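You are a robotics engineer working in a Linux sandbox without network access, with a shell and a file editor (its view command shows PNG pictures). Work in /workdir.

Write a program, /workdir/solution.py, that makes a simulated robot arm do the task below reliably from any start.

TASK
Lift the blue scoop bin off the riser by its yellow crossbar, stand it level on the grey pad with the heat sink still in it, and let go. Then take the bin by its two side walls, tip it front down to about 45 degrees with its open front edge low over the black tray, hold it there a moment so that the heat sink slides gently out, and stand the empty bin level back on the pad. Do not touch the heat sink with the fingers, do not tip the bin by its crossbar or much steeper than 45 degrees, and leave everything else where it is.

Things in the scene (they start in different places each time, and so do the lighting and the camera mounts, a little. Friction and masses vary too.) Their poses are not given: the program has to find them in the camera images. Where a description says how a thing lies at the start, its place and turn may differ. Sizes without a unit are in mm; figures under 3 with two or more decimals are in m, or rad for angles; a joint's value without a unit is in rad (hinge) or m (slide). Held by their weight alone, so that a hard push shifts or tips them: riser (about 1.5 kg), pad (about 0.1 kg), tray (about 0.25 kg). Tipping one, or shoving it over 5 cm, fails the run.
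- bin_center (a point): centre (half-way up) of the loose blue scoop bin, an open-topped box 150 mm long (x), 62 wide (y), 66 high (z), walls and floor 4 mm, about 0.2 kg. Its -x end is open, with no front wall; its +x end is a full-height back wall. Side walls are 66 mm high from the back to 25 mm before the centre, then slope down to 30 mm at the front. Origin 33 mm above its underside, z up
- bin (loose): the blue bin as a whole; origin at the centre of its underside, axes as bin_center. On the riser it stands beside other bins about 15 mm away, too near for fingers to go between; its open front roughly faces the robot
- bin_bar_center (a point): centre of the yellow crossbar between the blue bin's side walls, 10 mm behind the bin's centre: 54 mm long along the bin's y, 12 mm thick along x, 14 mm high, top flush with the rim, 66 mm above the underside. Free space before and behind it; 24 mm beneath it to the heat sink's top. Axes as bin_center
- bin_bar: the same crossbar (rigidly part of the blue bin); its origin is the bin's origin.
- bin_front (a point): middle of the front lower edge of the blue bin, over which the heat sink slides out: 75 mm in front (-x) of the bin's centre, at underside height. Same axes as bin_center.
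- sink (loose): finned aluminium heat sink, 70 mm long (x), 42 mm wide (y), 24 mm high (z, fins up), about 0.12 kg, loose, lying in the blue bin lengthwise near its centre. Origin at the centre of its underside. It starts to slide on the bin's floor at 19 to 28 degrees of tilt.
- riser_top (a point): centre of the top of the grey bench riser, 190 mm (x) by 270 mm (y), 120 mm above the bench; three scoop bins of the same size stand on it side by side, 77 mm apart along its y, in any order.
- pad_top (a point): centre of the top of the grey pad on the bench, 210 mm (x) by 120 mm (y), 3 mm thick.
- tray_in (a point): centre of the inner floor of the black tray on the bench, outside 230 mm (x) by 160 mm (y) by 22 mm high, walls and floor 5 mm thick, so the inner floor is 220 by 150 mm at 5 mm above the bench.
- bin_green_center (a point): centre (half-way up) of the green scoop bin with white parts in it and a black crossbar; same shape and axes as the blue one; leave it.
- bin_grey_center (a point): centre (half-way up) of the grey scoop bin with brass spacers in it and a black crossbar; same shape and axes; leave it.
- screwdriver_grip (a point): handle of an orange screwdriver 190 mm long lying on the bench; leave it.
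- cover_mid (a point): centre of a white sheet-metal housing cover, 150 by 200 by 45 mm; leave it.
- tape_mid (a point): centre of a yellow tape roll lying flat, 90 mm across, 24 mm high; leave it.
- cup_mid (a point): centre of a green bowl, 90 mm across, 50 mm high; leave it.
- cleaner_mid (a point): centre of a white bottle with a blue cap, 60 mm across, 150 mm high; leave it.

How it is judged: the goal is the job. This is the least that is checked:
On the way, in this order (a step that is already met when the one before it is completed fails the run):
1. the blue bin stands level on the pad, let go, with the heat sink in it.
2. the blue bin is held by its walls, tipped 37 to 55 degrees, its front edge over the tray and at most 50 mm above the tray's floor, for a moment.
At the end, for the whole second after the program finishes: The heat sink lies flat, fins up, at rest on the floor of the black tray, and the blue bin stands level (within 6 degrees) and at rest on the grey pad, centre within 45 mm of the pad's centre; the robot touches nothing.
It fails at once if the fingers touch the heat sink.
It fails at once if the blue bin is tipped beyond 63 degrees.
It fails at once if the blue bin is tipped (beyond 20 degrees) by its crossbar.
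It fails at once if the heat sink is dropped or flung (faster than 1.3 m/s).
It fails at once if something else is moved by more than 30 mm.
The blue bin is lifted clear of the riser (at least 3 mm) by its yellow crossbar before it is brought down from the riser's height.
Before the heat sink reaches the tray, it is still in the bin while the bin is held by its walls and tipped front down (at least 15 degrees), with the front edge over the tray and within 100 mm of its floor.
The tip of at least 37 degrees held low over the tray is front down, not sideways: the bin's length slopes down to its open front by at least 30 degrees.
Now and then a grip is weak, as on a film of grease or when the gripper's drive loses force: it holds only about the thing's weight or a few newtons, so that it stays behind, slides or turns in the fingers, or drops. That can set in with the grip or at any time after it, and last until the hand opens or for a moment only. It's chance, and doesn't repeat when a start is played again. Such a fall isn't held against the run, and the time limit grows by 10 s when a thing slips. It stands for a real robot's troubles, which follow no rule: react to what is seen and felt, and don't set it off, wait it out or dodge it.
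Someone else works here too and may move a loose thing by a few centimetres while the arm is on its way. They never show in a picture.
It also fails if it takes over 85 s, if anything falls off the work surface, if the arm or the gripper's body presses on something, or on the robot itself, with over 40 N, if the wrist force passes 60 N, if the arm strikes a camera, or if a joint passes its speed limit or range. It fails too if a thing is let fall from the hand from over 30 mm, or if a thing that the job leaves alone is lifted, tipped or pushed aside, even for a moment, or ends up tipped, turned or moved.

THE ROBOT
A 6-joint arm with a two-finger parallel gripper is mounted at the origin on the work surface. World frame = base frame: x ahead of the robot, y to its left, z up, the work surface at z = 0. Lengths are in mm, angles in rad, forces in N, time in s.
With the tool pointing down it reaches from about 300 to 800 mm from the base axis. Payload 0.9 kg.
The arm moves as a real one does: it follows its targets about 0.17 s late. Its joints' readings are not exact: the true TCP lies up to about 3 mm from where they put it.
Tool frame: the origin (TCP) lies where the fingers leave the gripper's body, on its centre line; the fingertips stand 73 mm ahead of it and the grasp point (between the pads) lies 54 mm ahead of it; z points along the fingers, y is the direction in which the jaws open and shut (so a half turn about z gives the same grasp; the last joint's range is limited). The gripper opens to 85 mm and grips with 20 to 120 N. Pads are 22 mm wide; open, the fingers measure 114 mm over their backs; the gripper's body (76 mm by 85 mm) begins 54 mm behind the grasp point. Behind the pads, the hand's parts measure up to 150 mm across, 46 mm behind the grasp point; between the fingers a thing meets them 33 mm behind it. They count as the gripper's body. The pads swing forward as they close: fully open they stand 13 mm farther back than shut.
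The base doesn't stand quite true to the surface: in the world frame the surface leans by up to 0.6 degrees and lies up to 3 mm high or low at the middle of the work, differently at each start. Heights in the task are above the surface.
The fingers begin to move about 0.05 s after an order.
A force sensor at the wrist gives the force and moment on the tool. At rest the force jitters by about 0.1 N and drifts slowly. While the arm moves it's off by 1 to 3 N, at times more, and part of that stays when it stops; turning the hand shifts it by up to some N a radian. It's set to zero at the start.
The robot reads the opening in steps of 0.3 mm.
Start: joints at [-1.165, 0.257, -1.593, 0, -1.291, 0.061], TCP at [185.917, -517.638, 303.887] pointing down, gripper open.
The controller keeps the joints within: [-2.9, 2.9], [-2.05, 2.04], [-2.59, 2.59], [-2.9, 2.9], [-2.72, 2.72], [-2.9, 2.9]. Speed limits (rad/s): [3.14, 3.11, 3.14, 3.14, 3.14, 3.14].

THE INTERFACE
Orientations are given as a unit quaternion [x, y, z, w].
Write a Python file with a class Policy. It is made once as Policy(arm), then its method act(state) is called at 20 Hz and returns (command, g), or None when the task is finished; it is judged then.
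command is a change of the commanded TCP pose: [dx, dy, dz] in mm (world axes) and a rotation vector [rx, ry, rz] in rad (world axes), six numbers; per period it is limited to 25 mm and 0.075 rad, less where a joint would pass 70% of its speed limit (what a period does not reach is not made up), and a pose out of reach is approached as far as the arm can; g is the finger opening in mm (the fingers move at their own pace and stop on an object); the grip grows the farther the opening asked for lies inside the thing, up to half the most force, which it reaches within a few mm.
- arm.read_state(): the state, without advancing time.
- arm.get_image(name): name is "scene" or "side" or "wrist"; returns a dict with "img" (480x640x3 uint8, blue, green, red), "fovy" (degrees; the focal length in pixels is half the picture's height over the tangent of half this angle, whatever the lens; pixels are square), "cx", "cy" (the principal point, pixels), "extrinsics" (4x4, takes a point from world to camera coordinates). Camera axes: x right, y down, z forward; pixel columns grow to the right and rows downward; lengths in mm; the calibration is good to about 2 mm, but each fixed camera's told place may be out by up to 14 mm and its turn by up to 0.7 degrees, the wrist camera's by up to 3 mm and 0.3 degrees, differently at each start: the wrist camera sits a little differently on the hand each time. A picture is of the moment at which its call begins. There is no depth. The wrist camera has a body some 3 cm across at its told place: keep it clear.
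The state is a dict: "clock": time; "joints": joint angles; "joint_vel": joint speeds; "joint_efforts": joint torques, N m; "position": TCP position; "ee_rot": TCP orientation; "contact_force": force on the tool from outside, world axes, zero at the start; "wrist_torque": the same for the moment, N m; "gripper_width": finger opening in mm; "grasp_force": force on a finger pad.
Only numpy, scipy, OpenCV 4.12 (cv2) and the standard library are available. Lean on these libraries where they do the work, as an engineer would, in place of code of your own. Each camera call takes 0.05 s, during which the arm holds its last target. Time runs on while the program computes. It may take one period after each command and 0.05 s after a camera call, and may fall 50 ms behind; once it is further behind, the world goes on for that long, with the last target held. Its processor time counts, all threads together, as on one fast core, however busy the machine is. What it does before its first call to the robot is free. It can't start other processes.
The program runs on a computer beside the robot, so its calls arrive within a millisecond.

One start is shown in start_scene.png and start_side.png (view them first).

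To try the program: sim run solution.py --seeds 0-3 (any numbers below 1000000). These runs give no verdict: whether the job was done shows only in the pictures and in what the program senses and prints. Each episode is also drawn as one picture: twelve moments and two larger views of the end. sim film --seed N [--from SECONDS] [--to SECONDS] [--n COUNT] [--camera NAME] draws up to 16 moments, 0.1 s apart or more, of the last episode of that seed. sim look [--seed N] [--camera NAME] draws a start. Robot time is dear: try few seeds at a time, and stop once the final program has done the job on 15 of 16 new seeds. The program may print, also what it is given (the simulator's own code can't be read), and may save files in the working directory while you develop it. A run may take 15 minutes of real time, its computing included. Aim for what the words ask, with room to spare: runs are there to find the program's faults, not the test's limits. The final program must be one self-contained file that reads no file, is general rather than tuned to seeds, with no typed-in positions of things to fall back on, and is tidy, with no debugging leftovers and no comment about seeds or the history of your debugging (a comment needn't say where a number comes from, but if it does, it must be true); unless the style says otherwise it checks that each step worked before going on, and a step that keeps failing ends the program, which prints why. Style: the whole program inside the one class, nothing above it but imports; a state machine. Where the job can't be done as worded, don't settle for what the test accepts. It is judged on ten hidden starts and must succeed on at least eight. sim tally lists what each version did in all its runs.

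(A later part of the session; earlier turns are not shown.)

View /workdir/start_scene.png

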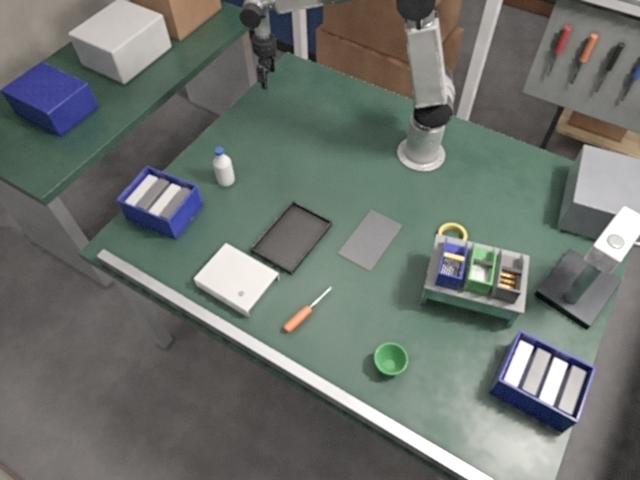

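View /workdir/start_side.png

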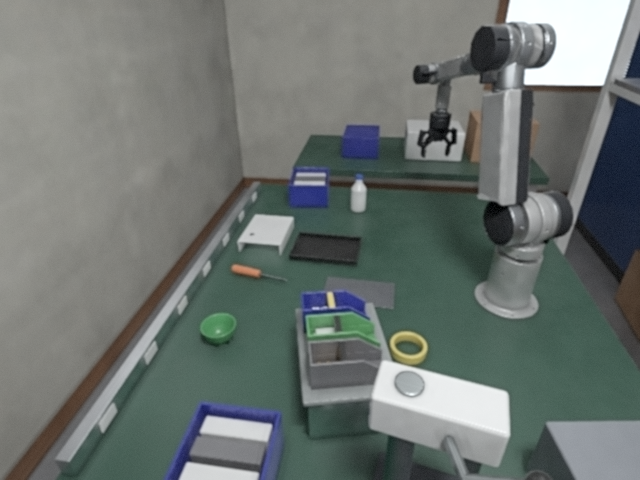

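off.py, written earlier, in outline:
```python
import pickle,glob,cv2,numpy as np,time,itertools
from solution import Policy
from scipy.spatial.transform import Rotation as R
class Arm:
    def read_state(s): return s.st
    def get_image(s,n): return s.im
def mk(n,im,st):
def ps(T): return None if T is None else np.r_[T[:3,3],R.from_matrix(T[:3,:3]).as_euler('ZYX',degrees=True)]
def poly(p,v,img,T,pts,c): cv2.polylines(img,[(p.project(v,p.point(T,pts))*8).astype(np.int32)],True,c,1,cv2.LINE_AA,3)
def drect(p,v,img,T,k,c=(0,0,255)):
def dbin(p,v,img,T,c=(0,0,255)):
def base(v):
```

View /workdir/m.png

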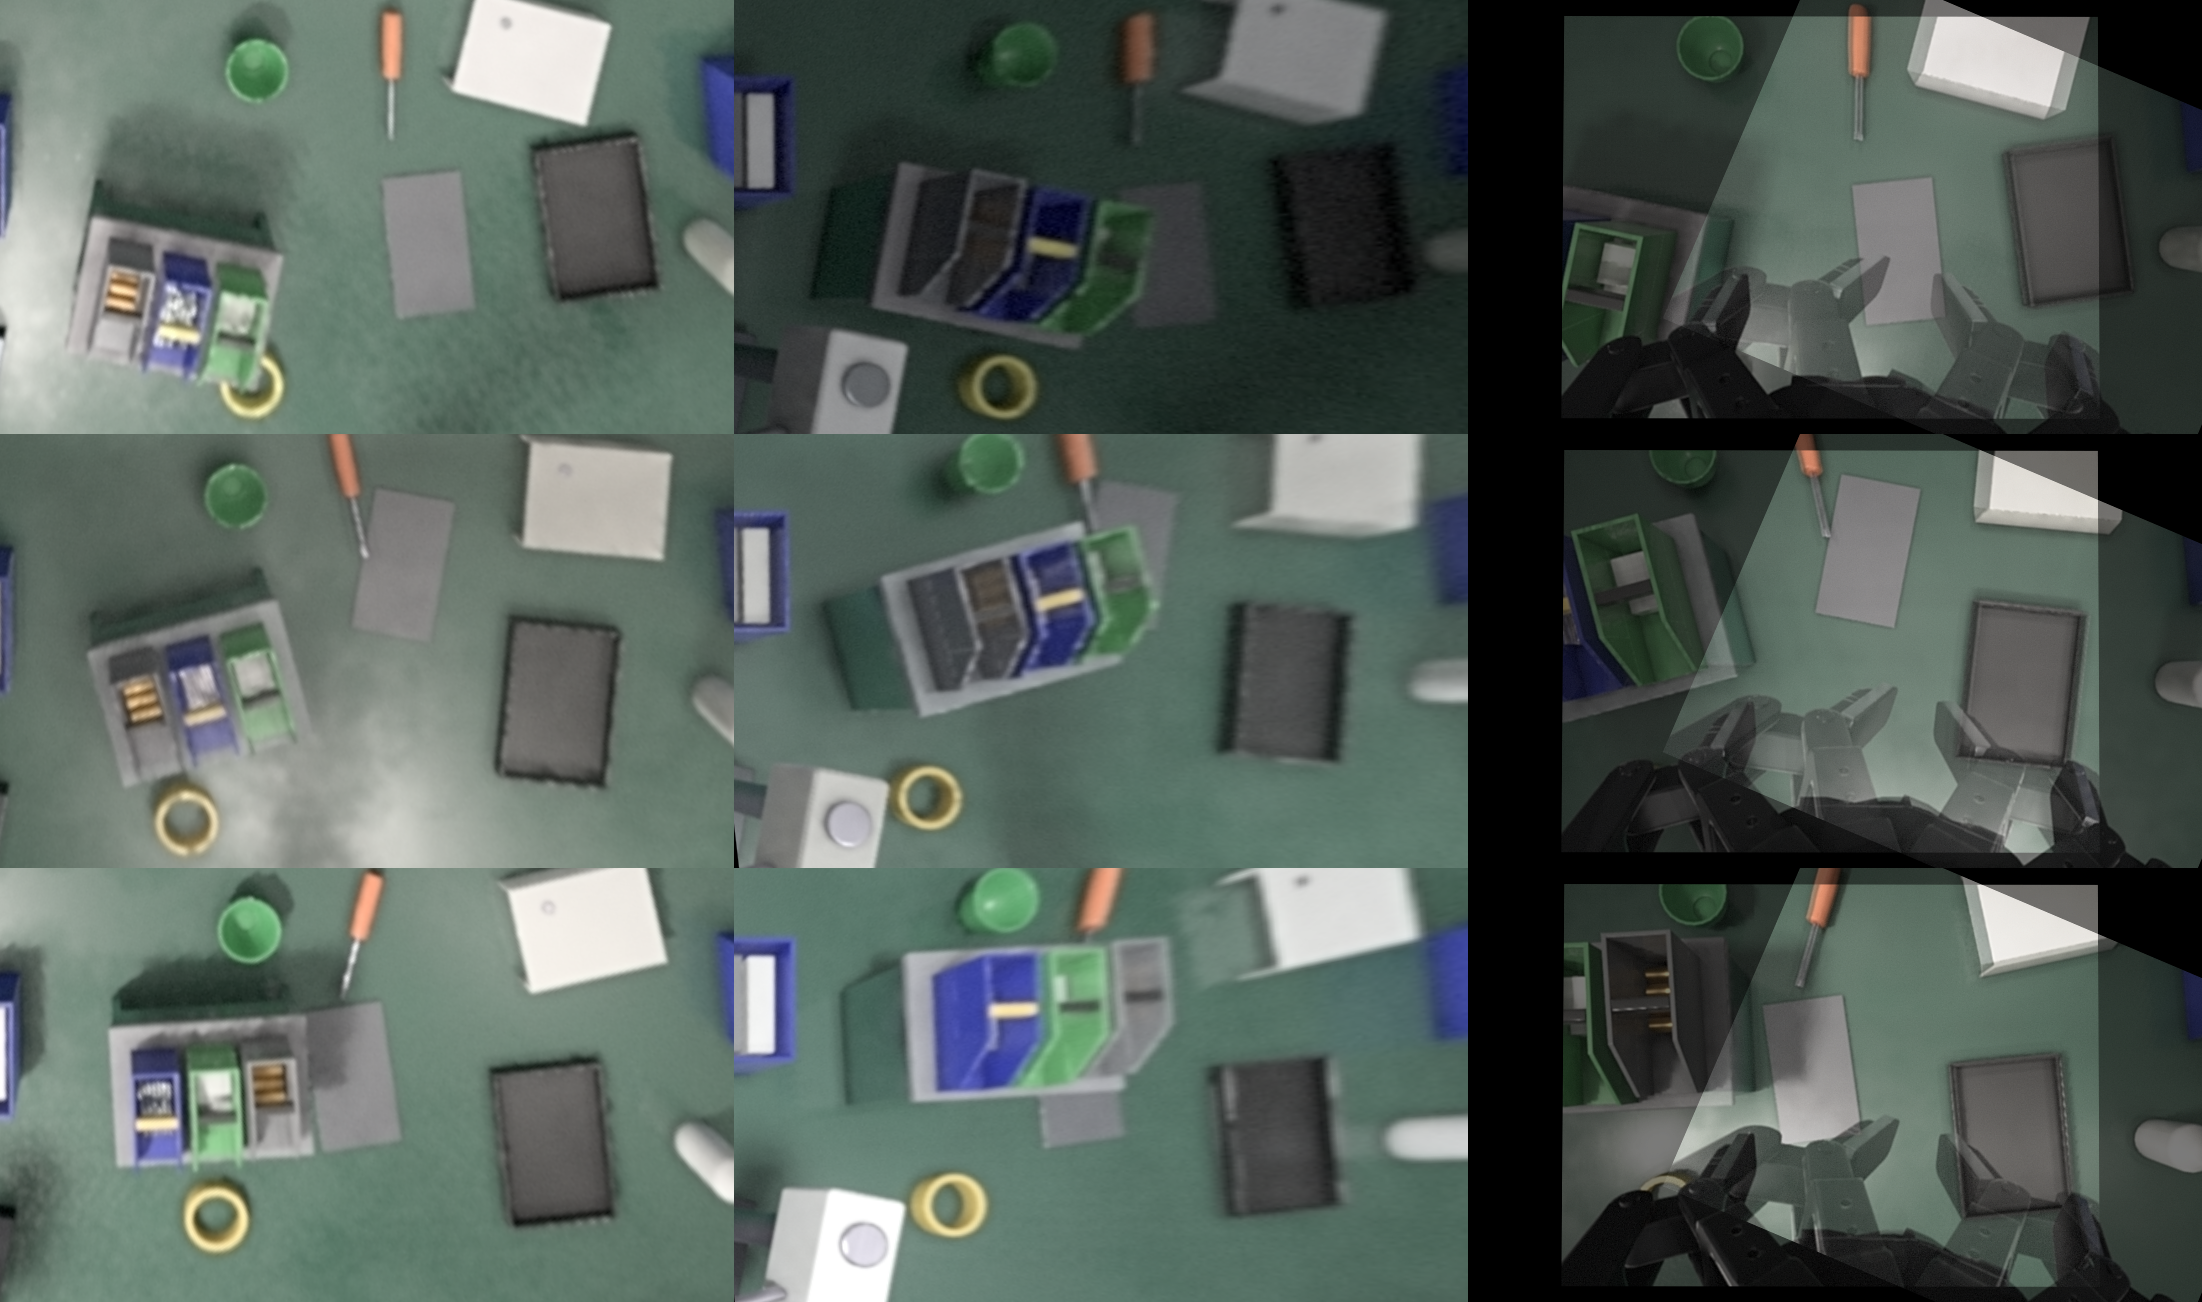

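```bash
cd /workdir; cat > t.py <<'E'
from off import *
out=[]
for f in sorted(glob.glob('d/p1_*')):
    log,ims=pickle.load(open(f,'rb'))
    W=[i for i in ims if i[0]=='wrist']
    for w in W[2:]:
        p,v=mk(*w); img=base(v)
        hsv=cv2.cvtColor(v['img'],cv2.COLOR_BGR2HSV)
        b=np.clip(128+1.3*p.blueness(v['smooth']),0,255).astype('u1'); img2=cv2.cvtColor(b,8)
        y=cv2.inRange(hsv,(15,45,70),(36,255,255)); img2[y>0]=(0,200,255)
        cv2.drawContours(img2,cv2.findContours(v['free'],cv2.RETR_LIST,2)[0],-1,(0,255,255),1)
        g=p.guess_bin(v,120)
        if g is not None: dbin(p,v,img2,g)
        out.append(img2)
grid(out,3)
E
python3 t.py
```

View /workdir/m.png

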